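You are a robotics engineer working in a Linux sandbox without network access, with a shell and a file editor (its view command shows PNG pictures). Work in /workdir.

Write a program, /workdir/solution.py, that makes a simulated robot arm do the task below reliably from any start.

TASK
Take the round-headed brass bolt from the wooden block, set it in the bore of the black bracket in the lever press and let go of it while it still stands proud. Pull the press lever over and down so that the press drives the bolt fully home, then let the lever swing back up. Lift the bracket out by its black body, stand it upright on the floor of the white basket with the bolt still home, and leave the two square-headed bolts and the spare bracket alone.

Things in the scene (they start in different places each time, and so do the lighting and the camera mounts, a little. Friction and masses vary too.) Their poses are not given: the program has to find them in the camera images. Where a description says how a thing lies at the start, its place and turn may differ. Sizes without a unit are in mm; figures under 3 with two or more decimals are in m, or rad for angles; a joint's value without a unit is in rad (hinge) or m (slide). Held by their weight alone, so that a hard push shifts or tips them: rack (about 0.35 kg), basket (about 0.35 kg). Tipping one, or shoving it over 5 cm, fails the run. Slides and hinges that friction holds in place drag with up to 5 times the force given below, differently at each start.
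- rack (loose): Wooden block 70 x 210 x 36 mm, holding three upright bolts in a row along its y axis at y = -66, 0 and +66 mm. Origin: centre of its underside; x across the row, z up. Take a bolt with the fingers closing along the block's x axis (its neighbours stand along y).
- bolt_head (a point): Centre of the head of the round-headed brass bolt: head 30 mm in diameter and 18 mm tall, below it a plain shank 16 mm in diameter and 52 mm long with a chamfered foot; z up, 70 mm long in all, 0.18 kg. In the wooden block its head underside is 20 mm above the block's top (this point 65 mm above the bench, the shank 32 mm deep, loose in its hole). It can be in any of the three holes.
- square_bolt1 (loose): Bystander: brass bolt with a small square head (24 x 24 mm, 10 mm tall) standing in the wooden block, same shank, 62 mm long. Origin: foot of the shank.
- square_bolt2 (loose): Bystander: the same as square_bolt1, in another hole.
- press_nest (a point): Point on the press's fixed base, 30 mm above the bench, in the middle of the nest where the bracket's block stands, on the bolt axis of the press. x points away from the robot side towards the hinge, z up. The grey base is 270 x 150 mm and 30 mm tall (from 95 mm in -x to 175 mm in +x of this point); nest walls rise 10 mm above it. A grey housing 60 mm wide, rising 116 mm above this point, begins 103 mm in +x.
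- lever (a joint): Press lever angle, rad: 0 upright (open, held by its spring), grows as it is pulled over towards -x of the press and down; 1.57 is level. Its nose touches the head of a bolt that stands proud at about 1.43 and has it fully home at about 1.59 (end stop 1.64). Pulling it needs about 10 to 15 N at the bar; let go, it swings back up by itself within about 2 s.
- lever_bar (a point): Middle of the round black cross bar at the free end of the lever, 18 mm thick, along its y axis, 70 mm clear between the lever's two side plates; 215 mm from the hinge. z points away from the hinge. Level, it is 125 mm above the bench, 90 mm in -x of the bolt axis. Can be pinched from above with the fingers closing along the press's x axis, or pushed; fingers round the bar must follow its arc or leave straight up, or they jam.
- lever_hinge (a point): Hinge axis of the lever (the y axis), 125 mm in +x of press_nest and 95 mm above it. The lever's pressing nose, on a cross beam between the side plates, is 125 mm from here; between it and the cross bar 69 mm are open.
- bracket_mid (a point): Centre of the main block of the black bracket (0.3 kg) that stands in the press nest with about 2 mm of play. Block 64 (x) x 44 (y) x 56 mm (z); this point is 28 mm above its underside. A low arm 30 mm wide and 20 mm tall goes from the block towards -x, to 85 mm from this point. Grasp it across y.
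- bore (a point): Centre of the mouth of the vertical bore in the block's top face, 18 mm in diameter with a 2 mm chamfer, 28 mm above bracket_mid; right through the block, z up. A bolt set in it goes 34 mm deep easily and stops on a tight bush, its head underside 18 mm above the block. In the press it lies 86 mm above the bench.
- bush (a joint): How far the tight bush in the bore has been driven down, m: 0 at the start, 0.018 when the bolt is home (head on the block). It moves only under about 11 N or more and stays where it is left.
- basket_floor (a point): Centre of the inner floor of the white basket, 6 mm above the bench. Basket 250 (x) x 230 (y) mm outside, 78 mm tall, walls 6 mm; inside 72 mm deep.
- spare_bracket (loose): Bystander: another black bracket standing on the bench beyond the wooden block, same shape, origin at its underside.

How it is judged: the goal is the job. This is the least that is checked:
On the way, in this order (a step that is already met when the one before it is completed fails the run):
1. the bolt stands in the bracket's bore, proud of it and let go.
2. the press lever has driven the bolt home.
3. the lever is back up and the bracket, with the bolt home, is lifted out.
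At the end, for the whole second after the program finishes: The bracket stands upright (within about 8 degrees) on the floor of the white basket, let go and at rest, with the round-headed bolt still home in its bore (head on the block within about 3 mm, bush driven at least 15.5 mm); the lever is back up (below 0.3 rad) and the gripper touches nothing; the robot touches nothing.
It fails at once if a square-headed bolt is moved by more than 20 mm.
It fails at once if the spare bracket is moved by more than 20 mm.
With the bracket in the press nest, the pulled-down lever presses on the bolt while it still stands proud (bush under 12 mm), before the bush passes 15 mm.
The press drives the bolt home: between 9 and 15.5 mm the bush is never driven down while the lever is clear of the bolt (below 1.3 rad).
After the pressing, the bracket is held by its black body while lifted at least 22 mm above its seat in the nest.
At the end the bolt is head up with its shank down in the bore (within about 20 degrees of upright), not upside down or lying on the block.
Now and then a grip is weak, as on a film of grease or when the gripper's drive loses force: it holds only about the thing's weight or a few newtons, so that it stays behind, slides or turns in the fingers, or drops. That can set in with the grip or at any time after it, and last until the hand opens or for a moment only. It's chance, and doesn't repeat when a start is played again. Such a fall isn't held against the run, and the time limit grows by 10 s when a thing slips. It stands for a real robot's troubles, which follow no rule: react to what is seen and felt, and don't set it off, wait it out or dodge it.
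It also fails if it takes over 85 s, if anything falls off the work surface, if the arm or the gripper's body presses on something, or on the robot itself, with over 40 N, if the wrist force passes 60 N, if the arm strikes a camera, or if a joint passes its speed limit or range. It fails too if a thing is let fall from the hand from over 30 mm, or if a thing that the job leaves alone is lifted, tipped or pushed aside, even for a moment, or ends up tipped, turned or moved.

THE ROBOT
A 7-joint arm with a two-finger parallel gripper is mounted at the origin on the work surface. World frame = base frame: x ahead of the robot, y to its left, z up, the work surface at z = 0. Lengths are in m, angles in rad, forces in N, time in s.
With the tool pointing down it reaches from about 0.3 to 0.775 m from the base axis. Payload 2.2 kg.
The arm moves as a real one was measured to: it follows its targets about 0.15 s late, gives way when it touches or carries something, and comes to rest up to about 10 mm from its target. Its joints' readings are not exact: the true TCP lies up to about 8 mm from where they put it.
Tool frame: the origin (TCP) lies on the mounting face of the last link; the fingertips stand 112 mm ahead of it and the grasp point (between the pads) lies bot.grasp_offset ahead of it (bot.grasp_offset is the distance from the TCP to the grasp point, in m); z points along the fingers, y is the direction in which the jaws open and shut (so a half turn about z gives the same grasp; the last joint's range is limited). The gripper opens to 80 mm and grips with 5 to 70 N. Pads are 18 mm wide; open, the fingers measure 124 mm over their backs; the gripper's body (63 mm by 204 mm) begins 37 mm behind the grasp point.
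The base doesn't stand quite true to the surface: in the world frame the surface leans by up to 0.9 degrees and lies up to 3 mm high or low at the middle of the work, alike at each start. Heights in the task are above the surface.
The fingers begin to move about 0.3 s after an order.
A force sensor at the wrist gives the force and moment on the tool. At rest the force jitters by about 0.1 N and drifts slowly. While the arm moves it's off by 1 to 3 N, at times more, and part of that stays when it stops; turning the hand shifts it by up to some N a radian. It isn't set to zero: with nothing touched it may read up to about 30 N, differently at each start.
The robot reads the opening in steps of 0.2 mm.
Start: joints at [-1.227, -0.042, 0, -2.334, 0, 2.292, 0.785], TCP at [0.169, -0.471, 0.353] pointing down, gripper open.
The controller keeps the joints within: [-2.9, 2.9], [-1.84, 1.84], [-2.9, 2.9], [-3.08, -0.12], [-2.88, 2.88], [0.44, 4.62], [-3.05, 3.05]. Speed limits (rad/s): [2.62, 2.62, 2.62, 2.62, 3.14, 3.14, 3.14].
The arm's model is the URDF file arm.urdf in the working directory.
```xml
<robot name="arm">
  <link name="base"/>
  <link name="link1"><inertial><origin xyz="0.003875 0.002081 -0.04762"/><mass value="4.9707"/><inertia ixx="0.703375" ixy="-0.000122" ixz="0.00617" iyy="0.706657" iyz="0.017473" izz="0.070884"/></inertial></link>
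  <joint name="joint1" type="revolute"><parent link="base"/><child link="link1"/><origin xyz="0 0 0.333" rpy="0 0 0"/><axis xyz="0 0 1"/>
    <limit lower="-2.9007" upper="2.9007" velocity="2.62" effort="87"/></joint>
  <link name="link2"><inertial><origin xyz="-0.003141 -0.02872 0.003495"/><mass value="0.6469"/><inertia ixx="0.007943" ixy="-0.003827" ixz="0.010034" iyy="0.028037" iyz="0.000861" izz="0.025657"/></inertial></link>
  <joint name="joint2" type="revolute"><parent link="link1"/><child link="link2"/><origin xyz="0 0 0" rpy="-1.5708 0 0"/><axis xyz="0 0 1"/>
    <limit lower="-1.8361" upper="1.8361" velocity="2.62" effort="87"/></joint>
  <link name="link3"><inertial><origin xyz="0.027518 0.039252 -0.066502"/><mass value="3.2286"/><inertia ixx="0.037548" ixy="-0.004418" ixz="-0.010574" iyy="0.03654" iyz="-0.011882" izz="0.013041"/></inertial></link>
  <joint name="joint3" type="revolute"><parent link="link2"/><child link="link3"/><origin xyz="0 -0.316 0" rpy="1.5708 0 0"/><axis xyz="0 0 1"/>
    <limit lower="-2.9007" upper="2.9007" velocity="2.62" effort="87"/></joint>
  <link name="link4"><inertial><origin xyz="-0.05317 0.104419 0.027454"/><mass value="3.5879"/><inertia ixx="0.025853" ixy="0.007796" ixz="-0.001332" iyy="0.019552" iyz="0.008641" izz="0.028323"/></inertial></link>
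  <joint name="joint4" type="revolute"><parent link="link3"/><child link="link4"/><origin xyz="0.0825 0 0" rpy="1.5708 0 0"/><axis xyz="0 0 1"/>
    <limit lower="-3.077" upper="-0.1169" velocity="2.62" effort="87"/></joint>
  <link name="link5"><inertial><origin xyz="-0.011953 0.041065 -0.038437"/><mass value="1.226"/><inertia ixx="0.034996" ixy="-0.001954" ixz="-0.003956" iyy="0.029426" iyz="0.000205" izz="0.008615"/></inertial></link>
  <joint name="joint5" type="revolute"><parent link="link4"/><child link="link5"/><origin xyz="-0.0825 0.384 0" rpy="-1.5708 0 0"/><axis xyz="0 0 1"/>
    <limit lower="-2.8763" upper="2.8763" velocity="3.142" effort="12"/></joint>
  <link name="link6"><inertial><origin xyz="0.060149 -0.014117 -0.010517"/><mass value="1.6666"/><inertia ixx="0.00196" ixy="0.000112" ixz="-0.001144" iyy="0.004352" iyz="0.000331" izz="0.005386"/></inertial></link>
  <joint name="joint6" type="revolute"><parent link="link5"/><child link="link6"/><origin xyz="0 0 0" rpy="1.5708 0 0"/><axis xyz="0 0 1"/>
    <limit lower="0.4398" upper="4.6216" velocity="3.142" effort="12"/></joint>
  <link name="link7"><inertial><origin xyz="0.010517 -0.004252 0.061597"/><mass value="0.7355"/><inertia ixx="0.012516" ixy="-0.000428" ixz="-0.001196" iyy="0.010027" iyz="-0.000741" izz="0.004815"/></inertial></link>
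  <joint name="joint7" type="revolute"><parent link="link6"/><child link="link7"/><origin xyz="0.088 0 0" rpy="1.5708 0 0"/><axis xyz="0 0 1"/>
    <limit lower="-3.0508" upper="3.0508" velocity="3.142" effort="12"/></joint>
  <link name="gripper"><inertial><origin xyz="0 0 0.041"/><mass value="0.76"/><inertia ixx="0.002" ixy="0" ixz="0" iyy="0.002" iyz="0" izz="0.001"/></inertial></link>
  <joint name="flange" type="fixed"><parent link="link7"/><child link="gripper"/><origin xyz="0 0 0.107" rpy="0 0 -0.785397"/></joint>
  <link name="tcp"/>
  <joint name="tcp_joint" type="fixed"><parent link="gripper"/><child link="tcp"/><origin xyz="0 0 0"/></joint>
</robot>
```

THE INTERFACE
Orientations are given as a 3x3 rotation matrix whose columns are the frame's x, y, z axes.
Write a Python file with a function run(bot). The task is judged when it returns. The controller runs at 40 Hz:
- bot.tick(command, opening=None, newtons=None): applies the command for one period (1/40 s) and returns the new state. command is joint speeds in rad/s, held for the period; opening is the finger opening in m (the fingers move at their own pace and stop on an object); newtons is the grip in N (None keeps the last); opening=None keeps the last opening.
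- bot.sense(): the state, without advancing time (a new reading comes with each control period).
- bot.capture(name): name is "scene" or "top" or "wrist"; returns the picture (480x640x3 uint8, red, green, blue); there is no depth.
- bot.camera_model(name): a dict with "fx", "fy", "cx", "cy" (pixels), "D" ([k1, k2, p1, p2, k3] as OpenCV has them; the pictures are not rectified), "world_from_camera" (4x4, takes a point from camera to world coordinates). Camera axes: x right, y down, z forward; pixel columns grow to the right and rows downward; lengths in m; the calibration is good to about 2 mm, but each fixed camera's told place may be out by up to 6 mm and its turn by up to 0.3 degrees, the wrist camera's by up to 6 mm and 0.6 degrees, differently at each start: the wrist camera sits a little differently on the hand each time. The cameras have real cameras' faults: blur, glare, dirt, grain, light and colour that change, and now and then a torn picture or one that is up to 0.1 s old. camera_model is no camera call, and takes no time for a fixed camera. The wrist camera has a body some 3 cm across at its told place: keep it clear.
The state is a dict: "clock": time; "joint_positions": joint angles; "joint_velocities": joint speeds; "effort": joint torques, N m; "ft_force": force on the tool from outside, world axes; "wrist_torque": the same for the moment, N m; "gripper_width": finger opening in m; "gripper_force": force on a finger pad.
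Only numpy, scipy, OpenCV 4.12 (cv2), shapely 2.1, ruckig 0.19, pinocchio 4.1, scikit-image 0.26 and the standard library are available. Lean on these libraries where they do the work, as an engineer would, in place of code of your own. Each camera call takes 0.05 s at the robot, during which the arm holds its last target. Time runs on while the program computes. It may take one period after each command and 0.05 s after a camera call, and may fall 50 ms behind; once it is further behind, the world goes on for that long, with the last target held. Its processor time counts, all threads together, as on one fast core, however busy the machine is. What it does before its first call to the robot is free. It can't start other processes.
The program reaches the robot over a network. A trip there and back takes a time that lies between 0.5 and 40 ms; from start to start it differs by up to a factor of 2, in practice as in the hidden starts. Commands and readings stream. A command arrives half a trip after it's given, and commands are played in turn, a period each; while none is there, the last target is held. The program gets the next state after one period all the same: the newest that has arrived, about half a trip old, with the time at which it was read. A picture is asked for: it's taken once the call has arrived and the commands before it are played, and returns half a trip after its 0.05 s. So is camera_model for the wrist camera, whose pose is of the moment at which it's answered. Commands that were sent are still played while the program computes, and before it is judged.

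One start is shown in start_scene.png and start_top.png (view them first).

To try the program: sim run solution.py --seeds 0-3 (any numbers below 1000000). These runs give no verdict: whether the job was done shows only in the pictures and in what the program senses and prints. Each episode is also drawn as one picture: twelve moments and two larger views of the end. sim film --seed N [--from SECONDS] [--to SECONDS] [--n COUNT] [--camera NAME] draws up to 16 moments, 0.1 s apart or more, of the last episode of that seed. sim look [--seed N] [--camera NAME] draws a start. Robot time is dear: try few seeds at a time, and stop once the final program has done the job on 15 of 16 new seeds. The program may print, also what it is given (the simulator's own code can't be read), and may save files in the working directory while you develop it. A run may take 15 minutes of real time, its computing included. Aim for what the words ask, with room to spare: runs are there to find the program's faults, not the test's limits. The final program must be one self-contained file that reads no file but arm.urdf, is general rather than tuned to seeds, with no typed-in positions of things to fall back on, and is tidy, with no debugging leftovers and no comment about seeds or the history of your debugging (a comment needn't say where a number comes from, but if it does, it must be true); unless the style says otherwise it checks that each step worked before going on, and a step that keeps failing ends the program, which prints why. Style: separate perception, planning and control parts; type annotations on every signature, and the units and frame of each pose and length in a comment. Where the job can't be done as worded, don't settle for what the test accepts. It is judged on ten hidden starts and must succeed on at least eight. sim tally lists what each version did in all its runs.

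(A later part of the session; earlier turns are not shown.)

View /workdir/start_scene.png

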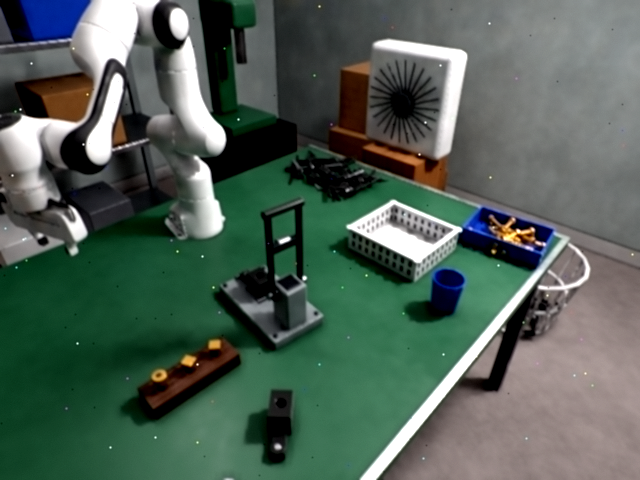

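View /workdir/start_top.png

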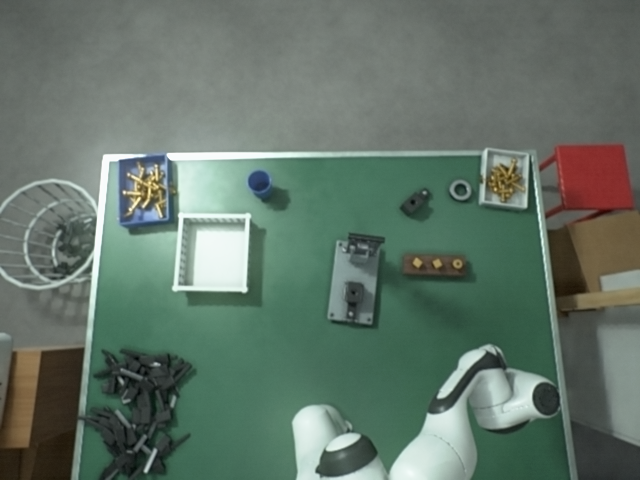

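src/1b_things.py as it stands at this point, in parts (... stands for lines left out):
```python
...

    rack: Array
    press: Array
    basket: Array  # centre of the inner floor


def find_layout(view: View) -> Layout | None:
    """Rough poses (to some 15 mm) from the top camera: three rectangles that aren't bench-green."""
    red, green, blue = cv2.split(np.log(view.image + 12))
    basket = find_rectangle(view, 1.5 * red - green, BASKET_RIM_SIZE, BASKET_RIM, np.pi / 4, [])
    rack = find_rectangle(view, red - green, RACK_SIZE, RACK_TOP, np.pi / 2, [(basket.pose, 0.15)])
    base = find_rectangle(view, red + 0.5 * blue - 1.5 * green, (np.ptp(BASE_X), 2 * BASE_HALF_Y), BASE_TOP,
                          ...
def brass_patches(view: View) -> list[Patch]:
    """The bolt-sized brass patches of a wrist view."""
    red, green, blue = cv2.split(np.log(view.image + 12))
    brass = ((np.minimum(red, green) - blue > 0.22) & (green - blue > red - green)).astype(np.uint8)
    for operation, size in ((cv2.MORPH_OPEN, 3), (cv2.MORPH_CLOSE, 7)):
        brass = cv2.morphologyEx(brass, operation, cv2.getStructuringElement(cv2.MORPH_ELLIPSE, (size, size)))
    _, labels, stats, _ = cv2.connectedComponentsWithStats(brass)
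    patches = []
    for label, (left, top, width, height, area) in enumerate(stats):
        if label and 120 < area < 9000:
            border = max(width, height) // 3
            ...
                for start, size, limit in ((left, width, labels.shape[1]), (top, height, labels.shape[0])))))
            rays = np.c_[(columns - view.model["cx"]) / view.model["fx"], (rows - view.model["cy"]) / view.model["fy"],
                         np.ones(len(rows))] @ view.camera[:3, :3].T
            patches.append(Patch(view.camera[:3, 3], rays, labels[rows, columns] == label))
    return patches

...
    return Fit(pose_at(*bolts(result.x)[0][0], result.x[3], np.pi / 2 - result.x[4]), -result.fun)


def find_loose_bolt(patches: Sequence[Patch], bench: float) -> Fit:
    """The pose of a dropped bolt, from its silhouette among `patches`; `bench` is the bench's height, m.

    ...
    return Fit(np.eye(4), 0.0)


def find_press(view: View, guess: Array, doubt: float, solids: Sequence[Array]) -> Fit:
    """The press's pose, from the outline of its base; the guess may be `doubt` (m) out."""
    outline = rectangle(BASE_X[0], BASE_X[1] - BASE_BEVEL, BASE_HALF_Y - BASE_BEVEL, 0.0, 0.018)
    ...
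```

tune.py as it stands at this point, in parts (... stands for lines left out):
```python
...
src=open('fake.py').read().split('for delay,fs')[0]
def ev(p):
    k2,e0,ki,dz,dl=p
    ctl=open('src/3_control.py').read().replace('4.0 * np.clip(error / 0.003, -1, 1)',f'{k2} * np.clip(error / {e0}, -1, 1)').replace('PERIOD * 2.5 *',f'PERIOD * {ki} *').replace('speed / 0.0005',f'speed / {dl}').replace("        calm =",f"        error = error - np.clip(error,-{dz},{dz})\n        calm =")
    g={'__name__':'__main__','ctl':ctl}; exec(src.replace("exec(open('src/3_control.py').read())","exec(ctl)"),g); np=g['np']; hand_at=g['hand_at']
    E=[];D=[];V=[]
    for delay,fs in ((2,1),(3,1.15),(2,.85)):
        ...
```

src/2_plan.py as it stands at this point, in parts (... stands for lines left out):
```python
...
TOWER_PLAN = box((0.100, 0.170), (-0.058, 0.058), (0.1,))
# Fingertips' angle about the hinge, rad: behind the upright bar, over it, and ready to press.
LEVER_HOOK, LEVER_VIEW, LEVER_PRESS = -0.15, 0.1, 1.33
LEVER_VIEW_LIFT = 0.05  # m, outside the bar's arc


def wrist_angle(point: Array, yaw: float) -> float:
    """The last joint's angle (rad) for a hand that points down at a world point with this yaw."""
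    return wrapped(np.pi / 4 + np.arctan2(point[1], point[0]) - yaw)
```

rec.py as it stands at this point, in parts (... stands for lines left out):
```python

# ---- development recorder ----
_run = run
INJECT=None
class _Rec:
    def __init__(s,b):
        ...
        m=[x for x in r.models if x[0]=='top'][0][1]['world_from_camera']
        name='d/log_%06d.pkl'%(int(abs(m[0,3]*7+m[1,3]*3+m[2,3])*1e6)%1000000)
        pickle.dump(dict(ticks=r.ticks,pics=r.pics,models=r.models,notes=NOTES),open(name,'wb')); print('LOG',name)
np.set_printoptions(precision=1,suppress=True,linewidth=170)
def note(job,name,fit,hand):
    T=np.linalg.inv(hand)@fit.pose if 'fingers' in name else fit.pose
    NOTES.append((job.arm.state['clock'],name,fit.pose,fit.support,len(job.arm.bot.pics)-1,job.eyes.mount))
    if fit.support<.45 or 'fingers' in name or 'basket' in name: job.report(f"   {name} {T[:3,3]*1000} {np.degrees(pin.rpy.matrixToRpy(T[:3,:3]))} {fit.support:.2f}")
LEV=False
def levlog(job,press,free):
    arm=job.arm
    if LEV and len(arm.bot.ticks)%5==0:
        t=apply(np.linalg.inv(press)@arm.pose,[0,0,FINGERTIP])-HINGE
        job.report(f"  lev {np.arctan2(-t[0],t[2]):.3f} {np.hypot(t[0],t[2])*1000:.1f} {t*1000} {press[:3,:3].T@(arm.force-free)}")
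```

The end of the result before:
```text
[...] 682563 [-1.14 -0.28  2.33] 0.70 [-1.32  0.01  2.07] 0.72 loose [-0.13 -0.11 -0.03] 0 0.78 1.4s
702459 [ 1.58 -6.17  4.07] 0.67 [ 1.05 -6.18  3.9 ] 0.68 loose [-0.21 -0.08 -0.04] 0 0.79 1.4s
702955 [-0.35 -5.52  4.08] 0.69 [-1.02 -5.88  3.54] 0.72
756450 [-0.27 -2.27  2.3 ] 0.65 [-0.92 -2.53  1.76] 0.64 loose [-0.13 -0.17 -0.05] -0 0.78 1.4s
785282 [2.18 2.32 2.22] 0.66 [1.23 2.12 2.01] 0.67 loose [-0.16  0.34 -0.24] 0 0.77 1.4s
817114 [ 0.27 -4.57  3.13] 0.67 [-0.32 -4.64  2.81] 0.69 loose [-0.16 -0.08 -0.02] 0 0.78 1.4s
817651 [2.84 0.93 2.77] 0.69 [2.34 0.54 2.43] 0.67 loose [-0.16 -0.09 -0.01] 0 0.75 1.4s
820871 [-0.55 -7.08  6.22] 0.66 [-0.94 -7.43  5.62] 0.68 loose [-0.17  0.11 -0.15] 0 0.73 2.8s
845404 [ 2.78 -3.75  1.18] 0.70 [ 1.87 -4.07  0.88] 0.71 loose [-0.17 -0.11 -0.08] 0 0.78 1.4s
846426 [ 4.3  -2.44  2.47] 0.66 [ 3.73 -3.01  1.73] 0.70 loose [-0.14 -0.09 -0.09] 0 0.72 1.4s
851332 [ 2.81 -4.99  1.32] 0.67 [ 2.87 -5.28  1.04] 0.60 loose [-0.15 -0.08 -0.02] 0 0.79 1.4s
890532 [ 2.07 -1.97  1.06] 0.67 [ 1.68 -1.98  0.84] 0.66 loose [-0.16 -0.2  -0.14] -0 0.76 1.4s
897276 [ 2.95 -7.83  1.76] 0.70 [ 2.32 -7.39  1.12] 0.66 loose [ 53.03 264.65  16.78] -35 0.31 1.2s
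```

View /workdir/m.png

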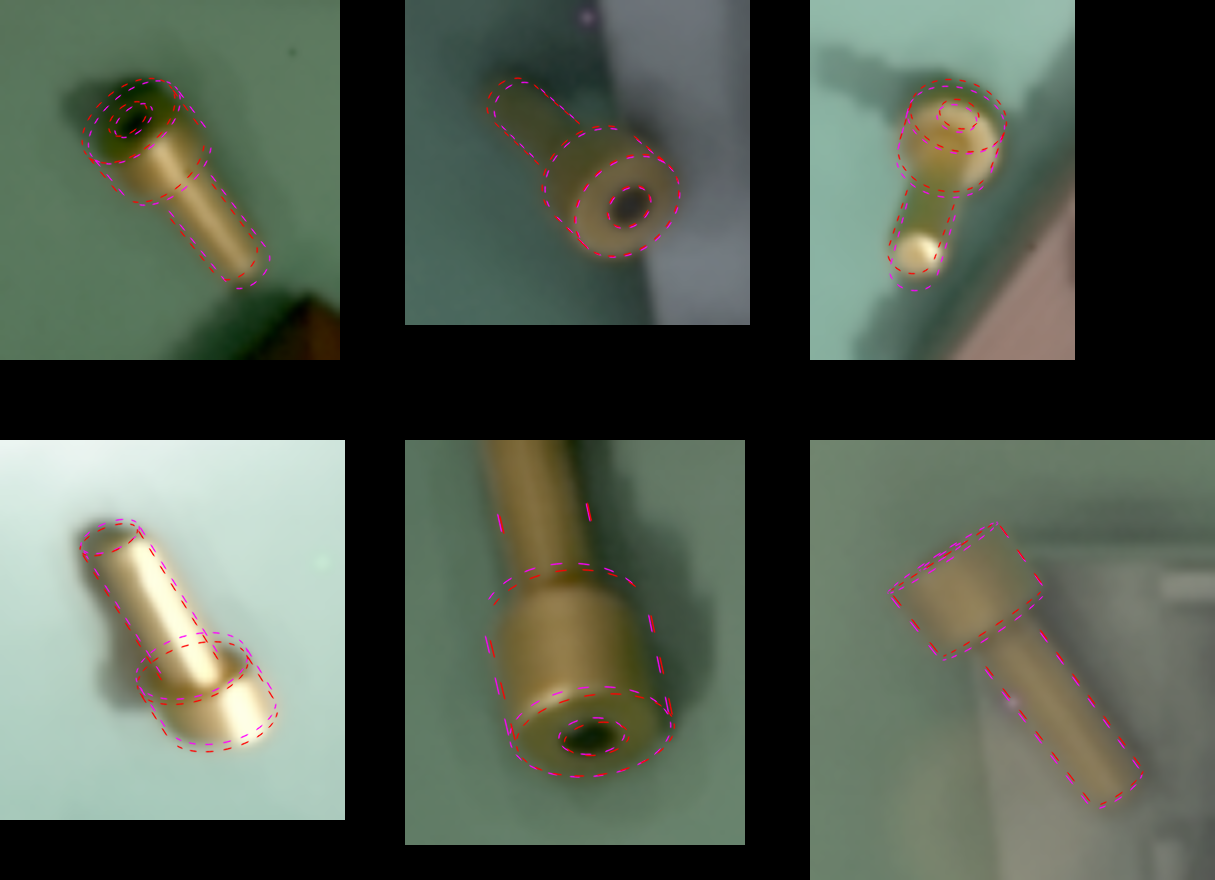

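```bash
cd /workdir; python - <<'E'
s=open('src/1b_things.py').read()
a=s.index("    brass = ((np.minimum(red, green)"); b=s.index("    patches = []\n    for label, (left")
s=s[:a]+'''    yellow = np.where(green - blue > red - green, np.minimum(red, green) - blue, 0)  # wood is redder
    for operation, size in ((cv2.MORPH_OPEN, 3), (cv2.MORPH_CLOSE, 7)):
        yellow = cv2.morphologyEx(yellow, operation, cv2.getStructuringElement(cv2.MORPH_ELLIPSE, (size, size)))
    yellow = cv2.morphologyEx(np.maximum(yellow, 0), cv2.MORPH_TOPHAT, np.ones((81, 81), np.uint8))
    _, labels, stats, _ = cv2.connectedComponentsWithStats((yellow > 0.2).astype(np.uint8))
'''+s[b:]
s=s.replace('''            patches.append(Patch(view.camera[:3, 3], rays, labels[rows, columns] == label))''','''            inside = (labels[rows, columns] == label) & (yellow[rows, columns] > 0.5 * np.median(yellow[labels == label]))
            patches.append(Patch(view.camera[:3, 3], rays, inside))''')
a=s.index("def find_loose_bolt"); b=s.index("def find_press")
s=s[:a]+'''def find_loose_bolt(patches: Sequence[Patch], layout: Layout) -> Fit:
    """The pose of a dropped bolt, from its silhouette among `patches`.

    Lying flat on the bench or on the press's base is preferred to leaning or standing.
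    """
    bench = layout.bench
    for patch in patches:
        x, y, _ = apply(np.linalg.inv(layout.press), patch.middle(bench + BASE_TOP + SHANK_RADIUS))
        level = bench + (BASE_TOP if BASE_X[0] < x < BASE_X[1] and abs(y) < BASE_HALF_Y else 0.0)
        flat = match_silhouette(patch, level + HEAD_RADIUS + np.array([-0.004, 0.003]),
                                (LYING_RISE - 0.03, LYING_RISE + 0.03))
        anyhow = best_of(match_silhouette(patch, (bench + low, bench + 0.1), rises)
                         for low, rises in ((0.02, (0.0, np.pi / 2)), (0.005, (-np.pi / 2, 0.0))))
        fit = anyhow if anyhow.support > flat.support + 0.12 else flat
        if fit.support > 0.68:
            return fit
    return Fit(np.eye(4), 0.0)


'''+s[b:]
s=s.replace('''    basket: Array  # centre of the inner floor
''','''    basket: Array  # centre of the inner floor

    @property
    def bench(self) -> float:
        """Height of the bench in the world, m."""
        return float(self.rack[2, 3] + self.press[2, 3] - BASE_TOP) / 2
''')
open('src/1b_things.py','w').write(s)

c=open('src/3_control.py').read()
a=c.index("class Kinematics"); b=c.index("def timed")
kin=c[a:b]; c=c[:a]+c[b:]
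kin=kin.replace('''    def solve(self''','''    def wrist_points(self, joints: Array) -> Array:
        """World positions (m) of the elbow, the middle of the forearm and the last two joints."""
        pin.forwardKinematics(self.model, self.data, joints)
        elbow, sixth, seventh = (self.data.oMi[joint].translation for joint in (4, 6, 7))
        return np.array([elbow, (elbow + sixth) / 2, sixth, seventh])

    def solve(self''')
c=c.replace("def set_fingers(self, opening: float, grip: float = 20.0)","def set_fingers(self, opening: float, grip: float = 20.0)")
c=c.replace('''    def step(self''','''    def grip_weak(self) -> bool:
        """Whether the pads press with much less than the grip that was ordered."""
        return self.state["gripper_force"] < 0.7 * self.grip

    def step(self''',1)
a=c.index("    def swing_to"); b=c.index("    def follow")
c=c[:a]+'''    def swing_to(self, joints: Array, pace: float = 1.0) -> None:
        """Move in joint space to the angles `joints`, rad."""
        start = self.references[-1]
        limits = pace * np.array([1.0, 1.0, 1.0, 1.0, 1.5, 1.5, 2.2])  # rad/s
        for change in timed(joints - start, limits, 2.2 * limits):
            self.step(start + change)

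'''+c[b:]
c=c.replace('''    def follow(''','''    def feel_to(self, goal: Array, speed: float, force: float) -> bool:
        """Move straight towards the world pose `goal`, giving way along the path. True if stopped by `force` (N)."""
        way, free = (goal - self.reference_pose)[:3, 3], self.force
        way /= np.linalg.norm(way)
        return self.move_to(goal, speed, way, lambda: (free - self.force) @ way > force)

    def follow(''')
open('src/3_control.py','w').write(c)

p=open('src/2_plan.py').read()
p=p.replace("def wrist_angle(",kin+"def wrist_angle(",1)
p+='''class Clearance:
    """Keeps the arm, as spheres, off the known things, as boxes, on the way to and from a dropped thing."""

    MARGIN = 0.02  # m

    def __init__(self, kinematics: Kinematics, layout: Layout) -> None:
        self.kinematics = kinematics
        boxes = [  # a pose in the world and two opposite corners in its frame, m
            (pose_at(z=layout.bench), (-2.0, -2.0, -1.0), (2.0, 2.0, 0.0)),
            (np.eye(4), (-0.12, -0.1, 0.0), (0.09, 0.1, 0.33)),  # the robot's own foot
            (layout.rack, (-0.035, -0.105, 0.0), (0.035, 0.105, RACK_TOP)),
            (layout.rack, (-0.02, -0.086, 0.0), (0.02, 0.086, 0.07)),
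            (layout.press, (BASE_X[0], -BASE_HALF_Y, -BASE_TOP), (BASE_X[1], BASE_HALF_Y, 0.0)),
            (layout.press, (-0.087, -0.017, 0.0), (0.0, 0.017, 0.02)),
            (layout.press, (-0.034, -0.026, 0.0), (0.034, 0.026, BLOCK_TOP)),
            (layout.press, (0.1, -0.055, 0.0), (0.17, 0.055, 0.32)),
            (layout.basket, (-0.13, -0.12, -BASKET_FLOOR), (0.13, 0.12, BASKET_RIM))]
        self.boxes = [(np.linalg.inv(pose), np.array(low), np.array(high)) for pose, low, high in boxes]
        # Hand frame, m: x, y, z, radius of the half-open fingers, the gripper's body, the camera and the last link.
        self.spheres = np.array([(0.0, y, -0.002, 0.01) for y in (-0.03, 0.03)]
                                + [(0.0, y, -0.026, 0.012) for y in (-0.039, 0.039)]
                                + [(0.0, y, -0.068, 0.033) for y in np.linspace(-0.075, 0.075, 5)]
                                + [(0.08, 0.021, -0.084, 0.025), (0.0, 0.0, -0.14, 0.055)])

    def gaps(self, joints: Array) -> Array:
        """Each sphere's distance (m) to the nearest box."""
        centres = np.r_[apply(self.kinematics.pose(joints), self.spheres[:, :3]), self.kinematics.wrist_points(joints)]
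        distances = []
        for into_box, low, high in self.boxes:
            local = apply(into_box, centres)
            distances.append(np.linalg.norm(local - np.clip(local, low, high), axis=1))
        return np.min(distances, axis=0) - np.r_[self.spheres[:, 3], 0.08, 0.09, 0.085, 0.06]

    def cost(self, poses: Iterable[Array]) -> float:
        """How cramped the arm is at these world poses of the hand; infinite if it touches or can't reach."""
        total = 0.0
        for pose in poses:
            joints = self.kinematics.posture(pose)
            if joints is None or self.gaps(joints).min() < -0.003:
                return np.inf
            slack = np.minimum(joints - self.kinematics.lower, self.kinematics.upper - joints)
            total += np.sum(np.maximum(1 - self.gaps(joints) / self.MARGIN, 0) ** 2) + np.sum(np.maximum(1 - slack / 0.3, 0))
        return total

    def route(self, start: Array, goal: Array) -> list[Array]:
        """Joint angles that lead from those of `start` up, over and down to the world pose `goal` untouched."""
        here = self.kinematics.pose(start)
        for height in (0.13, 0.2, 0.3, 0.45):
            stops = [shifted(pose, max(0.0, height - pose[2, 3]) * UP) for pose in (here, goal)]
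            route = [self.kinematics.posture(pose) for pose in (*stops, goal)]
            if all(joints is not None for joints in route) and all(
                    self.gaps(joints).min() > min(0.01, self.gaps(first).min(), self.gaps(last).min()) - 0.001
                    for first, last in itertools.pairwise([start, *route]) for joints in np.linspace(first, last, 12)):
                return route
        raise Failure(f"there is no free way to {goal[:3, 3].round(3)}")


def rise_of(bolt: Array) -> float:
    """Slope of a bolt from foot to head, rad: pi/2 upright."""
    return float(np.arcsin(np.clip(bolt[2, 2], -1.0, 1.0)))


def loose_bolt_grasp(bolt: Array, lean: float, aside: float) -> Array:
    """World pose of the hand on a lying bolt's head, leaning `lean` (rad) beyond it, turned `aside` (rad)."""
    return hand_at(bolt[:3, 3] + 0.002 * UP, np.arctan2(-bolt[1, 2], -bolt[0, 2]) + aside, -lean)


def backed_off(hand: Array, distance: float) -> Array:
    """The hand's pose drawn back along its fingers by `distance`, m."""
    return hand @ pose_at(z=-distance)


def choose_loose_grasp(bolt: Array, clearance: Clearance) -> tuple[float, float]:
    """Lean and turn (rad) for loose_bolt_grasp: if there is room, leaning enough to stand the bolt up after."""
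    def cost(option: tuple[float, float]) -> float:
        grasp = loose_bolt_grasp(bolt, *option)
        turn_left = np.pi / 2 - rise_of(bolt) - option[0]
        return (clearance.cost([grasp, backed_off(grasp, 0.025), backed_off(grasp, 0.05)])
                + 2 * abs(option[1]) + abs(turn_left - option[0]) + 6 * (turn_left > STANDING_LEAN - 0.08))

    best = min(itertools.product((0.0, 0.3, 0.55, 0.7), (0.0, -0.25, 0.25)), key=cost)
    if not np.isfinite(cost(best)):
        raise Failure("the dropped bolt lies where the fingers can't get at it")
    return best


def choose_set_down(held: Array, now: Array, clearance: Clearance, bench: float) -> Array:
    """World pose of the hand that puts the bolt (`held`, hand frame) on a free part of the bench.

    It stands on its foot if the hand can lean that far. If not, it is laid where it is easy to take again.
    """
    turned = float(np.arctan2(-held[0, 2], -held[2, 2]))
    standing = turned < STANDING_LEAN
    lean = turned if standing else turned - (np.pi / 2 - LYING_RISE)
    height = bench + (-FOOT[2] if standing else HEAD_RADIUS)

    def hand(option: tuple[float, float, float]) -> Array:
        radius, bearing, yaw = option
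        pose = hand_at((radius * np.cos(bearing), radius * np.sin(bearing), height), bearing + yaw, lean)
        return shifted(pose, -pose[:3, :3] @ held[:3, 3])

    def cost(option: tuple[float, float, float]) -> float:
        pose = hand(option)
        again = [hand_at(pose[:3, 3] + (0.015 - height + bench) * UP, yaw_of(pose) + turn, -0.7 * (not standing))
                 for turn in ((np.pi / 2, 0.0) if standing else (0.0,))]
        return (clearance.cost([pose, backed_off(pose, 0.05), *again])
                + np.linalg.norm((pose - now)[:3, 3]) + 0.1 * abs(wrapped(yaw_of(pose) - yaw_of(now))))

    best = min(itertools.product((0.33, 0.39, 0.45), np.linspace(-1.1, -0.2, 4), np.array([-1.6, -1.0, 1.0, 1.6])), key=cost)
    if not np.isfinite(cost(best)):
        raise Failure("there is no free place on the bench for the dropped bolt")
    return hand(best)


'''
p=p.replace("LEVER_VIEW_LIFT = 0.05  # m, outside the bar's arc\n","LEVER_VIEW_LIFT = 0.05  # m, outside the bar's arc\nSTANDING_LEAN = 1.0  # rad, the most the hand can lean while it stands a bolt on the bench\n")
open('src/2_plan.py','w').write(p)
E
cat > src/4_job.py <<'E'
# ======================================================================================
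# The job
# ======================================================================================

TRIES = 5  # for each step
OPEN = 0.08  # m
BOLT_IN_HAND = pose_at(roll=np.pi)  # hand frame, as grasped
BRACKET_IN_HAND = np.linalg.inv(hand_at((0.0, 0.0, BRACKET_GRIP), np.pi))  # hand frame, as grasped
NEST_VIEW = (0.0, 0.0, 0.125)  # m, press frame: where the hand looks into the nest from
BORE_OFFSETS = ((0.0, 0.0), (0.0, 0.0), (0.003, 0.0), (-0.003, 0.002), (0.0, -0.003))  # m, bracket frame, by try
PRESS_FORCE = 48.0  # N, the most that the lever is pushed with
CARRY_HEIGHT = 0.105  # m, of the bracket's underside above the basket's floor

Finder = Callable[[View, list[Array]], Fit]  # a wrist view and the hand's solids to a fit


class Setback(Exception):
    """A step didn't work this time and can be tried again."""


def repeat(name: str, step: Callable[[], Any]) -> Any:
    """Try a step until it works, and give up if it keeps failing."""
    reason = ""
    for _ in range(TRIES):
        try:
            result = step()
        except Setback as setback:
            reason = str(setback)
            print(f"Setback: {reason}")
        else:
            print(f"Done: {name}")
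            return result
    raise Failure(f"could not {name}: {reason}")


class Cell:
    """The arm, its cameras and what is known of the bench. Poses are in the world."""

    def __init__(self, bot: Any) -> None:
        self.arm = Arm(bot)
        self.eyes = Eyes(bot, self.arm.pose)
        self.layout: Layout = repeat("find the rack, the press and the basket", self.survey)
        self.bracket = self.layout.press
        self.press_doubt = 0.025  # m

    def survey(self) -> Layout:
        """Find the fixed things roughly."""
        layout = find_layout(self.eyes.fixed("top"))
        if layout is None:
            raise Setback("the top camera doesn't show them")
        return layout

    def look(self, find: Finder) -> Fit:
        """Come to rest, take a wrist picture and give it to `find`."""
        self.arm.settle(0.004)
        hand = self.arm.pose
        return find(self.eyes.wrist(hand), hand_solids(hand, self.arm.width))

    def see(self, name: str, find: Finder, least: float = SEEN) -> Array:
        """The pose that `find` gets with `least` support; a poor picture is taken again."""
        for _ in range(3):
            fit = self.look(find)
            if fit.support > least:
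                return fit.pose
        raise Setback(f"the wrist camera doesn't show {name}")

    def see_press(self, bolt: Array) -> None:
        """Update the poses of the press and of the bracket in it; a bolt at `bolt` is in the way."""
        def find(view: View, solids: list[Array]) -> Fit:
            solids = solids + bolt_solids(bolt)
            press = find_press(view, self.layout.press, self.press_doubt, solids)
            if press.support <= SEEN:
                return press
            self.layout.press, self.press_doubt = press.pose, 0.008
            return find_nested_bracket(view, press.pose, solids)

        self.bracket = self.see("the bracket in the press", find)

    def see_bolt_height(self) -> float:
        """Look into the nest from NEST_VIEW; how far (m) the underside of the bolt's head is above the block."""
        halfway = pose_at(*(HEAD_HOME + BUSH_TRAVEL / 2 * UP))
        self.see_press(self.bracket @ halfway)
        head = self.see("the bolt in the bore", lambda view, solids: find_head(
            view, self.bracket @ halfway, (0.002, 0.002, 0.016), solids), 0.42)
        return float(apply(np.linalg.inv(self.bracket), head[:3, 3])[2] - HEAD_HOME[2])

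    def clearance(self) -> Clearance:
        """The known obstacles."""
        return Clearance(self.arm.kinematics, self.layout)

    def travel(self, goal: Array, pace: float = 1.0) -> None:
        """Take the hand over whatever is in the way to the pose `goal`."""
        for joints in self.clearance().route(self.arm.reference, goal):
            self.arm.swing_to(joints, pace)

    def search(self, name: str, near: Array, find: Callable[[View, list[Patch], list[Array]], Fit], least: float) -> Array:
        """The pose of a thing that fell at the point `near`, sought by its brass from high above."""
        press, side = self.layout.press, apply(np.linalg.inv(self.layout.press), near)[1]
        below = np.r_[near[:2], self.layout.bench + 0.03]
        bystanders = apply(self.layout.rack, RACK_HEADS)
        self.arm.opening, self.arm.load = OPEN, 0.0
        for x, y in ((-0.04, 0.0), (-0.13, 0.08), (-0.13, -0.08)):
            self.travel(hand_at(apply(press, (x, side + y, 0.24)), np.arctan2(near[1], near[0]) + np.pi))
            fit = self.look(lambda view, solids: find(view, nearest_patches(view, below, 0.4, bystanders), solids))
            if fit.support > least:
                return fit.pose
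        raise Failure(f"{name} fell, and can't be found in a pose in which it can be taken")


class BoltStep:
    """Takes the bolt from the rack, or from where it fell, and leaves it standing proud in the bore."""

    def __init__(self, cell: Cell) -> None:
        self.cell, self.arm, self.layout = cell, cell.arm, cell.layout
        self.holding = False
        self.left_at: Array | None = None  # m, world: where the bolt last left the fingers outside the rack
        self.misses = 0  # of the bore

    def __call__(self) -> None:
        """One try."""
        if self.holding:
            self.check_held()
        elif self.left_at is None:
            yaw = rack_yaw(self.layout)
            self.pick(self.find_in_rack(yaw), yaw)
        elif self.stands_in_bore():
            return
        else:
            self.pick_dropped()
        self.align()
        self.insert()
        if not self.stands_in_bore():
            raise Setback("the bolt doesn't stand in the bore")

    def lost(self) -> bool:
        """Whether the fingers have shut further than the bolt's head lets them."""
        return self.arm.width < 2 * HEAD_RADIUS - 0.005

    def check_held(self) -> None:
        """Raise a setback if the bolt is no longer in the hand."""
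        if self.lost():
            self.holding, self.arm.load, self.left_at = False, 0.0, self.arm.pose[:3, 3]
            raise Setback("the bolt slipped out of the fingers")

    def release(self) -> None:
        """Let go of the bolt, which rests on something."""
        self.holding, self.arm.load = False, 0.0
        self.arm.set_fingers(0.05)

    def find_in_rack(self, yaw: float) -> Array:
        """Look down on the rack, the hand facing `yaw` (rad); the round-headed bolt's pose."""
        cell, layout = self.cell, self.layout
        self.arm.opening = OPEN
        cell.travel(hand_at(layout.rack[:3, 3] + 0.17 * UP, yaw))
        self.arm.settle(0.004)
        if not any(cell.eyes.calibrate(self.arm.width) for _ in range(3)):
            raise Setback("the wrist camera doesn't show the fingers")
        layout.rack = cell.see("the rack", lambda view, solids: find_rack(view, layout.rack, solids))
        return cell.see("the round head in the rack", lambda view, solids: best_of(
            find_head(view, layout.rack @ pose_at(*place), (0.003, 0.003, 0.004), solids) for place in RACK_HEADS), 0.4)

    def pick(self, bolt: Array, yaw: float) -> None:
        """Grip the upright bolt by its head from above, the hand facing `yaw` (rad), and lift it."""
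        arm, bench = self.arm, self.layout.rack
        up = bench[:3, 2]
        arm.opening = 0.055
        arm.move_to(hand_for(BOLT_IN_HAND, bench, yaw, np.zeros(3), bolt[:3, 3] + 0.032 * up))
        bolt = self.cell.see("the round head", lambda view, solids: find_head(view, bolt, (0.007, 0.007, 0.004), solids))
        grasp = hand_for(BOLT_IN_HAND, bench, yaw, np.zeros(3), bolt[:3, 3])
        arm.move_to(grasp, 0.08)
        arm.settle(0.0015, 0.6)
        arm.set_fingers(0.0, 50.0)
        self.holding, arm.load = True, BOLT_WEIGHT
        if arm.move_to(shifted(grasp, 0.036 * up), 0.1, ANY_WAY, arm.grip_weak):
            if not self.lost():
                arm.feel_to(shifted(grasp, -0.001 * up), 0.06, 5.0)
            self.release()
            arm.move_to(shifted(grasp, 0.05 * up))
            raise Setback("the grip on the bolt was weak")
        arm.move_to(shifted(grasp, 0.115 * up), 0.3, stop=self.lost)
        self.check_held()

    def foot_at(self, held: Array, height: float) -> Array:
        """Hand pose with the foot of the bolt (`held`, hand frame) `height` (m) above the bore's mouth."""
        press = self.layout.press
        aim = BORE + (*BORE_OFFSETS[self.misses], height)
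        return hand_for(held, press, yaw_of(press) + np.pi, FOOT, apply(self.cell.bracket, aim))

    def see_held(self) -> Array:
        """The bolt's pose in the hand frame."""
        try:
            bolt = self.cell.see("the bolt in the fingers", lambda view, solids: find_held_bolt(
                view, self.arm.pose @ BOLT_IN_HAND, solids), 0.32)
        finally:
            self.check_held()
        return np.linalg.inv(self.arm.pose) @ bolt

    def align(self) -> Array:
        """Bring the bolt's foot just above the bore, both being seen together; its pose in the hand frame."""
        arm, held = self.arm, BOLT_IN_HAND
        arm.follow(*carry_path(arm.reference_pose, self.foot_at(held, 0.035), self.layout.press), 0.35, stop=self.lost)
        for _ in range(4):
            self.check_held()
            held = self.see_held()
            self.cell.see_press(arm.pose @ held)
            goal = self.foot_at(held, 0.012)
            correction = np.linalg.norm((goal - arm.reference_pose)[:3, 3])
            arm.move_to(goal, 0.12)
            if correction < 0.003:
                break
        arm.settle(0.001, 0.6)
        return held

    def insert(self, held: Array) -> None:
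        """Feel the aligned bolt (`held`, hand frame) down to the bush, too lightly to move that, and let go."""
        arm = self.arm
        start, end, free = arm.reference_pose, self.foot_at(held, -BORE_DEPTH), arm.force
        arm.follow(lambda share: blend(start, end, share), 0.012 + BORE_DEPTH, 0.035,
                   lambda share: UP if share < 0.25 else ANY_WAY, lambda: (arm.force - free)[2] > 6.0 or self.lost())
        arm.hold(0.1, ANY_WAY)
        self.check_held()
        if (arm.pose - end)[2, 3] > 0.016:
            arm.move_to(self.foot_at(held, 0.02), 0.08, ANY_WAY)
            self.misses += 1
            raise Setback("the bolt didn't go into the bore")
        self.release()
        self.left_at = arm.pose[:3, 3]

    def stands_in_bore(self) -> bool:
        """Whether the bolt, if it left the fingers over the bore, stands proud in it."""
        view_pose = over_press(self.layout.press, NEST_VIEW)
        if np.linalg.norm((self.left_at - view_pose[:3, 3])[:2]) > 0.02:
            return False
        self.arm.opening = OPEN
        self.arm.move_to(view_pose, 0.2)
        try:
            return abs(self.cell.see_bolt_height() - BUSH_TRAVEL) < 0.009
        except Setback:
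            return False

    def pick_dropped(self) -> None:
        """Find the bolt where it fell, stand it on the bench if it lies, and take it from above."""
        cell, layout = self.cell, self.layout
        if np.linalg.norm(apply(layout.rack, RACK_HEADS)[:, :2] - self.left_at[:2], axis=1).min() < 0.015:
            try:
                yaw = rack_yaw(layout)
                bolt = self.find_in_rack(yaw)
            except Setback:
                pass
            else:
                self.left_at = None
                self.pick(bolt, yaw)
                return
        bolt = cell.search("the bolt", self.left_at, lambda view, patches, solids: find_loose_bolt(patches, layout), 0.0)
        for _ in range(2):
            if rise_of(bolt) < 1.3:
                bolt = self.set_down(self.take_lying(bolt))
        bolt = pose_at(*bolt[:3, 3])
        bearing, clearance = np.arctan2(bolt[1, 3], bolt[0, 3]), cell.clearance()
        yaw = min(bearing + np.array([np.pi, -2.4, -1.6, 1.6]), key=lambda yaw: clearance.cost([hand_at(bolt[:3, 3], yaw)]))
        cell.travel(hand_at(bolt[:3, 3] + 0.06 * UP, yaw))
        self.pick(cell.see("the standing bolt", lambda view, solids: find_head(view, bolt, (0.015, 0.015, 0.008), solids)), yaw)

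    def take_lying(self, bolt: Array) -> Array:
        """Grip the lying or leaning bolt by its head and lift it; its pose in the hand frame."""
        arm, cell = self.arm, self.cell
        if rise_of(bolt) < -0.9:
            raise Failure("the dropped bolt stands on its head")
        option = choose_loose_grasp(bolt, cell.clearance())
        arm.opening = 0.046
        cell.travel(backed_off(loose_bolt_grasp(bolt, *option), 0.06))
        bolt = cell.see("the dropped bolt", lambda view, solids: find_loose_bolt(
            nearest_patches(view, apply(bolt, FOOT / 3), 0.05, []), self.layout))
        grasp = loose_bolt_grasp(bolt, *option)
        arm.move_to(backed_off(grasp, 0.03), 0.15)
        arm.settle(0.002, 0.5)
        blocked = arm.feel_to(grasp, 0.04, 6.0)
        arm.relax()
        if blocked and np.linalg.norm((arm.pose - grasp)[:3, 3]) > 0.008:
            arm.move_to(backed_off(grasp, 0.06))
            raise Setback("the fingers met something on the way to the dropped bolt")
        arm.set_fingers(0.0, 50.0)
        held = np.linalg.inv(arm.pose) @ bolt
        held = pose_at(held[0, 3], 0.0, held[2, 3], pitch=np.arctan2(held[0, 2], held[2, 2]))
        arm.load = BOLT_WEIGHT
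        arm.move_to(shifted(arm.reference_pose, 0.015 * UP), 0.08, ANY_WAY)
        arm.move_to(shifted(arm.reference_pose, 0.07 * UP))
        self.check_held()
        fit = cell.look(lambda view, solids: find_bolt(view, arm.pose @ held, (0.005, 0.001, 0.005, 0.01, 0.15, 0.0), solids[:1]))
        return np.linalg.inv(arm.pose) @ fit.pose if fit.support > 0.3 else held

    def set_down(self, held: Array) -> Array:
        """Put the bolt (`held`, hand frame) on a free part of the bench; its pose there."""
        arm, cell = self.arm, self.cell
        goal = choose_set_down(held, arm.pose, cell.clearance(), self.layout.bench)
        cell.travel(shifted(goal, 0.1 * UP), 0.7)
        self.check_held()
        arm.move_to(shifted(goal, 0.015 * UP), 0.2)
        arm.settle(0.002, 0.6)
        arm.feel_to(shifted(goal, -0.02 * UP), 0.02, 3.0)
        arm.relax()
        bolt = arm.pose @ held
        self.release()
        self.left_at = bolt[:3, 3]
        arm.move_to(backed_off(arm.reference_pose, 0.05), 0.15)
        return bolt


class LeverStep:
    """Pulls the lever over and down with shut fingers, lets it up again and sees that the bolt is home."""

    def __init__(self, cell: Cell) -> None:
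        self.cell, self.arm, self.layout = cell, cell.arm, cell.layout

    def __call__(self) -> None:
        """One try, from NEST_VIEW and back to it."""
        arm, press = self.arm, self.layout.press
        corner = apply(press, (0.0, 0.0, 0.37))
        arm.opening, arm.grip = 0.0, 30.0
        arm.follow(*corner_path(arm.reference_pose, corner, lever_pose(press, LEVER_VIEW, LEVER_VIEW_LIFT)), 0.45)
        trouble = self.stroke(repeat("find the lever upright", self.see_bar))
        repeat("let the lever back up", self.see_bar)
        arm.opening = OPEN
        arm.follow(*corner_path(arm.reference_pose, corner, over_press(press, NEST_VIEW)), 0.45)
        height = self.cell.see_bolt_height()
        if height > (0.0 if trouble else 0.002):
            raise Setback(trouble or f"the bolt still stands {1000 * height:.0f} mm proud")

    def see_bar(self) -> Array:
        """How far (m, world) the upright lever's bar is from where the press's pose puts it."""
        press = self.layout.press
        bar = self.cell.see("the lever upright", lambda view, solids: find_upright_bar(view, press, solids))
        return bar[:3, 3] - apply(press, HINGE + LEVER_LENGTH * UP)

    def stroke(self, bar_offset: Array) -> str:
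        """From above the upright bar, take the lever down and come back above its arc. What went wrong, or ""."""
        arm, press, free = self.arm, self.layout.press, self.arm.force

        def on_arc(angle: float, lift: float = 0.0) -> Array:
            return shifted(lever_pose(press, angle, lift), bar_offset * max(0.0, 1 - angle / LEVER_PRESS))

        def pulled(share: float) -> float:
            return LEVER_HOOK + share * (LEVER_PRESS - LEVER_HOOK)

        def strained() -> bool:
            return bool(np.linalg.norm(arm.force - free) > 22.0)

        trouble = "the lever jammed"
        behind = on_arc(LEVER_HOOK, LEVER_VIEW_LIFT)[:3, 3]
        if not (arm.follow(*corner_path(arm.reference_pose, behind, on_arc(LEVER_HOOK)), 0.25, stop=strained)
                or arm.follow(lambda share: on_arc(pulled(share)), LEVER_LENGTH * (LEVER_PRESS - LEVER_HOOK), 0.15,
                              lambda share: lever_direction(press, pulled(share)), strained)):
            arm.hold(0.3, lever_direction(press, LEVER_PRESS))
            trouble = "" if self.push_home(free) else "the lever didn't come to a stop on the bolt's seat"
            arm.move_to(on_arc(LEVER_PRESS), 0.15, UP)

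        tips = apply(np.linalg.inv(press) @ arm.reference_pose, (0.0, 0.0, FINGERTIP)) - HINGE
        angle = float(np.arctan2(-tips[0], tips[2]))
        if angle < 0.5:
            arm.move_to(on_arc(angle, LEVER_VIEW_LIFT), 0.1, ANY_WAY)
            arm.move_to(on_arc(LEVER_VIEW, LEVER_VIEW_LIFT))
        else:
            arm.follow(lambda share: on_arc(angle + share * (LEVER_VIEW - angle), share * LEVER_VIEW_LIFT),
                       LEVER_LENGTH * (angle - LEVER_VIEW) + LEVER_VIEW_LIFT, 0.25, lambda share: ANY_WAY)
        return trouble

    def push_home(self, free: Array) -> bool:
        """Push the bar down; True if it stops where the bolt is home. `free` is the untouched force reading, N."""
        arm, press = self.arm, self.layout.press
        bar = HINGE + LEVER_LENGTH * np.array([-np.sin(LEVER_HOME), 0.0, np.cos(LEVER_HOME)])
        home = over_press(press, bar + (BAR_RADIUS + FINGERTIP) * UP)
        recent: deque[tuple[float, float]] = deque(maxlen=13)

        def stopped() -> bool:
            height, force = (arm.pose - home)[2, 3], float(np.linalg.norm(arm.force - free))
            recent.append((height, force))
            stalled = recent[0][0] - height < 0.001 and force - recent[0][1] > 8.0
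            return force > PRESS_FORCE or (stalled and height < 0.012)

        return arm.move_to(shifted(home, -0.06 * press[:3, 2]), 0.04, UP, stopped) and recent[-1][0] < 0.012


class BracketStep:
    """Lifts the bracket out by its block, or takes it from where it fell, and stands it in the basket."""

    def __init__(self, cell: Cell) -> None:
        self.cell, self.arm, self.layout = cell, cell.arm, cell.layout
        self.left_at: Array | None = None  # m, world: where the bracket last left the fingers

    def __call__(self) -> None:
        """One try."""
        bracket = self.cell.bracket if self.left_at is None else self.find_again()
        if not self.stands_in_basket(bracket):
            self.pick(bracket)
            if not self.stands_in_basket(self.place()):
                raise Setback("the bracket doesn't stand upright on the basket's floor")

    def lost(self) -> bool:
        """Whether the fingers have shut further than the block lets them."""
        return self.arm.width < 2 * BLOCK_HALF_Y - 0.004

    def check_held(self) -> None:
        """Raise a setback if the bracket is no longer in the hand."""
        if self.lost():
            self.release()
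            raise Setback("the bracket slipped out of the fingers")

    def release(self) -> None:
        """Open the fingers and draw the hand up clear of the bracket."""
        arm = self.arm
        self.left_at, arm.load = arm.pose[:3, 3], 0.0
        arm.relax()
        arm.set_fingers(0.07)
        arm.move_to(shifted(arm.reference_pose, 0.085 * UP), 0.2)

    def stands_in_basket(self, bracket: Array) -> bool:
        """Whether a bracket with this pose is upright on the basket's floor."""
        local = np.linalg.inv(self.layout.basket) @ bracket
        return bool(np.abs(local[:2, 3]).max() < 0.1 and abs(local[2, 3]) < 0.014 and local[2, 2] > np.cos(0.09))

    def find_again(self) -> Array:
        """The pose of the bracket after it has left the fingers; the hand ends up above it."""
        cell = self.cell

        def find(view: View, patches: list[Patch], solids: list[Array]) -> Fit:
            return find_loose_bracket(view, patches, self.layout.bench, solids)

        below = np.r_[self.left_at[:2], self.layout.bench + HEAD_HOME[2]]
        fit = cell.look(lambda view, solids: find(view, nearest_patches(view, below, 0.12, []), solids))
        bracket = fit.pose if fit.support > 0.45 else cell.search("the bracket", self.left_at, find, 0.4)
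        if self.stands_in_basket(bracket):
            return bracket
        cell.travel(backed_off(self.grasp_for(bracket), 0.085))
        return cell.see("the bracket", lambda view, solids: find_bracket(view, bracket, (0.01, 0.01, 0.01, 0.1, 0.1, 0.1), solids))

    def grasp_for(self, bracket: Array) -> Array:
        """The hand's pose across the block of a bracket with this pose."""
        grasp = bracket @ np.linalg.inv(BRACKET_IN_HAND)
        if self.arm.kinematics.posture(grasp) is None or tower_clearance(grasp, self.layout.press) < 0.005:
            raise Failure("the bracket stands where the fingers can't get at it")
        return grasp

    def see_held(self) -> Array:
        """The bracket's pose in the hand frame."""
        self.check_held()
        fit = self.cell.look(lambda view, solids: find_held_bracket(view, self.arm.pose @ BRACKET_IN_HAND, solids))
        self.check_held()
        return np.linalg.inv(self.arm.pose) @ fit.pose if fit.support > 0.3 else BRACKET_IN_HAND

    def pick(self, bracket: Array) -> None:
        """Grip the bracket's block, raise it a little and see that it has come along."""
        arm, grasp = self.arm, self.grasp_for(bracket)
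        arm.opening = 0.066
        arm.move_to(backed_off(grasp, 0.045), 0.2)
        if arm.feel_to(grasp, 0.1, 12.0):
            self.release()
            raise Setback("the fingers met something on the way to the bracket")
        arm.settle(0.0015, 0.6)
        arm.set_fingers(2 * HEAD_RADIUS + 0.005, 70.0)  # should the block slip out, they won't shut on the bolt
        arm.load = BOLT_WEIGHT + BRACKET_WEIGHT
        weak = arm.move_to(shifted(grasp, 0.014 * UP), 0.08, ANY_WAY, arm.grip_weak)
        if weak or np.linalg.norm((self.see_held() - BRACKET_IN_HAND)[:3, 3]) > 0.007:
            self.check_held()
            arm.feel_to(shifted(grasp, -0.001 * UP), 0.04, 7.0)
            self.release()
            raise Setback("the grip on the bracket was weak")

    def place(self) -> Array:
        """Carry the held bracket to the middle of the basket, feel it down and let go; its pose there."""
        arm, basket = self.arm, self.layout.basket

        def standing_at(held: Array, height: float) -> Array:
            return hand_for(held, basket, yaw_of(basket) + np.pi, np.array([BRACKET_MIDDLE_X, 0.0, 0.0]),
                            basket[:3, 3] + height * UP)

        above = standing_at(BRACKET_IN_HAND, CARRY_HEIGHT)
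        raised = hand_at((*arm.reference_pose[:2, 3], above[2, 3] + 0.005), yaw_of(arm.reference_pose))
        if not (arm.move_to(raised, 0.3, stop=self.lost)
                or arm.follow(*carry_path(raised, above, self.layout.press), 0.35, stop=self.lost)):
            arm.move_to(standing_at(BRACKET_IN_HAND, 0.05), 0.25, stop=self.lost)
        held = self.see_held()
        arm.move_to(standing_at(held, 0.02), 0.15)
        arm.hold(0.15)
        arm.feel_to(standing_at(held, -0.02), 0.03, 5.5)
        placed = arm.pose @ held
        self.release()
        return self.cell.see("the bracket in the basket", lambda view, solids: find_bracket(
            view, placed, (0.01, 0.01, 0.01, 0.06, 0.06, 0.1), solids), 0.4)


def run(bot: Any) -> None:
    """Do the job on the robot `bot`; if a step keeps failing, stop and say why."""
    cv2.setNumThreads(1)
    try:
        cell = Cell(bot)
        repeat("set the bolt in the bore", BoltStep(cell))
        repeat("press the bolt home", LeverStep(cell))
        repeat("stand the bracket in the basket", BracketStep(cell))
    except Failure as failure:
        print(f"Stopped: {failure}")
E
python - <<'E'
s=open('/workdir/src/4_job.py').read()
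s=s.replace("        self.align()\n        self.insert()\n","        self.insert(self.align())\n")
open('/workdir/src/4_job.py','w').write(s)
c=open('/workdir/src/3_control.py').read()
c=c.replace('''    @property
    def reference_pose''','''    @property
    def reference(self) -> Array:
        """Joint angles at which the arm is meant to be, rad."""
        return self.references[-1]

    @property
    def reference_pose''')
a=c.index("    @property\n    def reference_pose"); c=c[:a]+c[a:].replace("self.references[-1]","self.reference")
c=c.replace("        start = self.reference\n        limits","        start = self.reference\n        if np.abs(joints - start).max() < 0.01:\n            return\n        limits")
open('/workdir/src/3_control.py','w').write(c)
r=open('/workdir/rec.py').read()
r=r[:r.index("np.set_printoptions")]+'''np.set_printoptions(precision=1,suppress=True,linewidth=170)
VERB=False
import sys as _s, builtins as _b
_B=[]
def print(*a): _b.print('%5.1f'%(_B[0].last['clock'] if _B and _B[0].last else 0),*a)
_i=_Rec.__init__
def _init(s,b): _i(s,b); _B.append(s)
_Rec.__init__=_init
_look=Cell.look
def look(self,find):
    fit=_look(self,find); f=_s._getframe(1); name=f.f_locals.get('name') or (type(f.f_locals.get('self')).__name__+'.'+f.f_code.co_name)
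    name={'BracketStep.see_held':'the bracket in the fingers','BoltStep.take_lying':'loose bolt in the fingers','the dropped bolt':'loose bolt close','the bolt':'loose bolt far','BracketStep.find_again':'the bracket again'}.get(name,name)
    NOTES.append((self.arm.state['clock'],name,fit.pose,fit.support,len(self.arm.bot.pics)-1,self.eyes.mount))
    T=np.linalg.inv(self.arm.pose)@fit.pose if 'fingers' in name else fit.pose
    if VERB or fit.support<.42 or 'loose' in name or 'basket' in name: print(f"   {name} {T[:3,3]*1000} {np.degrees(pin.rpy.matrixToRpy(T[:3,:3]))} {fit.support:.2f}")
    return fit
Cell.look=look
_h=Cell.see_bolt_height
def h(self): r=_h(self); print('   height %.1f'%(r*1000)); return r
Cell.see_bolt_height=h
'''
open('/workdir/rec.py','w').write(r)
E
cat > inj.sh <<'E'
sh build.sh; sed "s/^INJECT=None/INJECT=$1/" dev_run.py > inj.py; sim run inj.py --seeds $2 | grep -v "drawn\|printed\|find the rack\|lever upright$\|back up" | cut -c1-170
E
sh inj.sh "(50,1.0,3.0)" 21-24
```

```text
seed 21: ran (60.11 s, 1.71 s of it while the program computed)
  peaks (forces smoothed over 0.04 s; joint_speed as a share of its limit): {'wrist_N': 34.66, 'joint_speed': 0.68}
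      5.1 INJECT at 6.907639775225962
      7.5 Setback: the bolt slipped out of the fingers
      8.4    loose bolt far [ 459.8 -306.7   23.4] [ -0.   82.9 162.5] 0.89
     11.7    loose bolt close [ 452.5 -304.3   22.6] [  0.   81.5 163.1] 0.85
     16.1    loose bolt in the fingers [-2.2 -1.2  1.8] [-179.8  -50.3 -180. ] 0.61
     36.0    height 17.2
     36.0 Done: set the bolt in the bore
     48.2    height -1.1
     48.2 Done: press the bolt home
     58.7    the bracket in the basket [565.3 331.3   7.6] [-0.5  1.5 -4. ] 0.67
     58.7 Done: stand the bracket in the basket
     58.7 LOG d/log_867005.pkl
seed 22: ran (12.23 s, 0.77 s of it while the program computed)
  peaks (forces smoothed over 0.04 s; joint_speed as a share of its limit): {'wrist_N': 4.12, 'joint_speed': 0.62}
      5.0 INJECT at 7.455458195493103
      8.0 Setback: the bolt slipped out of the fingers
      9.0    the bolt in the bore [547.5  71.  104. ] [-0.6  0.9  5.6] 0.23
      9.2    the bolt in the bore [547.2  70.4 103.4] [-0.1  0.3  5.6] 0.26
      9.4    the bolt in the bore [548.6  70.4 103. ] [-0.2  0.9  5.6] 0.22
     10.5    loose bolt far [547.6 -12.2  27.8] [ 0.  44.  83.8] 0.92
     10.5 Stopped: the dropped bolt lies where the fingers can't get at it
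     10.5 LOG d/log_577230.pkl
seed 23: ran (10.6 s, 1.12 s of it while the program computed)
  peaks (forces smoothed over 0.04 s; joint_speed as a share of its limit): {'wrist_N': 5.11, 'joint_speed': 0.62}
      5.0 INJECT at 6.790752577495132
      7.4 Setback: the bolt slipped out of the fingers
      8.5    loose bolt far [ 431.7 -403.1   18.3] [-180.     4.2   90.9] 0.92
      8.5 Stopped: the dropped bolt stands on its head
      8.5 LOG d/log_790406.pkl
seed 24: ran (72.38 s, 2.67 s of it while the program computed)
  peaks (forces smoothed over 0.04 s; joint_speed as a share of its limit): {'wrist_N': 28.85, 'joint_speed': 0.66}
      5.0 INJECT at 7.715489769010909
      8.2    the bolt in the fingers [-2.1  0.2  5.1] [179.6  -8.5   0. ] 0.18
      8.4    the bolt in the fingers [ 1.9 -1.1  2.2] [179.1  -5.9   0. ] 0.24
      8.5    the bolt in the fingers [-6.3 -0.5 11. ] [-179.    -8.2   -0. ] 0.26
      8.5 Setback: the bolt slipped out of the fingers
      9.5    the bolt in the bore [594.1 -55.3 106. ] [ 0.1 -0.4  1.6] 0.12
      9.7    the bolt in the bore [593.4 -54.4 105.8] [-0.1 -0.9  1.6] 0.19
      9.8    the bolt in the bore [593.3 -54.4 106.5] [-0.  -1.1  1.6] 0.14
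     10.9    loose bolt far [634.2  99.4  21.1] [ -0.   80.9 168.8] 0.84
     15.8    loose bolt close [635.1 107.9  21. ] [  0.   81.  169.9] 0.88
     20.2    loose bolt in the fingers [-5.8 -0.7  2.7] [-178.6  -51.3 -180. ] 0.67
     41.2    height 17.5
     41.2 Done: set the bolt in the bore
     53.6    height 0.7
     53.6 Done: press the bolt home
     58.1 Setback: the grip on the bracket was weak
     70.8    the bracket in the basket [452.5 430.6   9.8] [-0.1 -0.7 -0.1] 0.76
     70.8 Done: stand the bracket in the basket
     70.8 LOG d/log_812190.pkl
4 run
```

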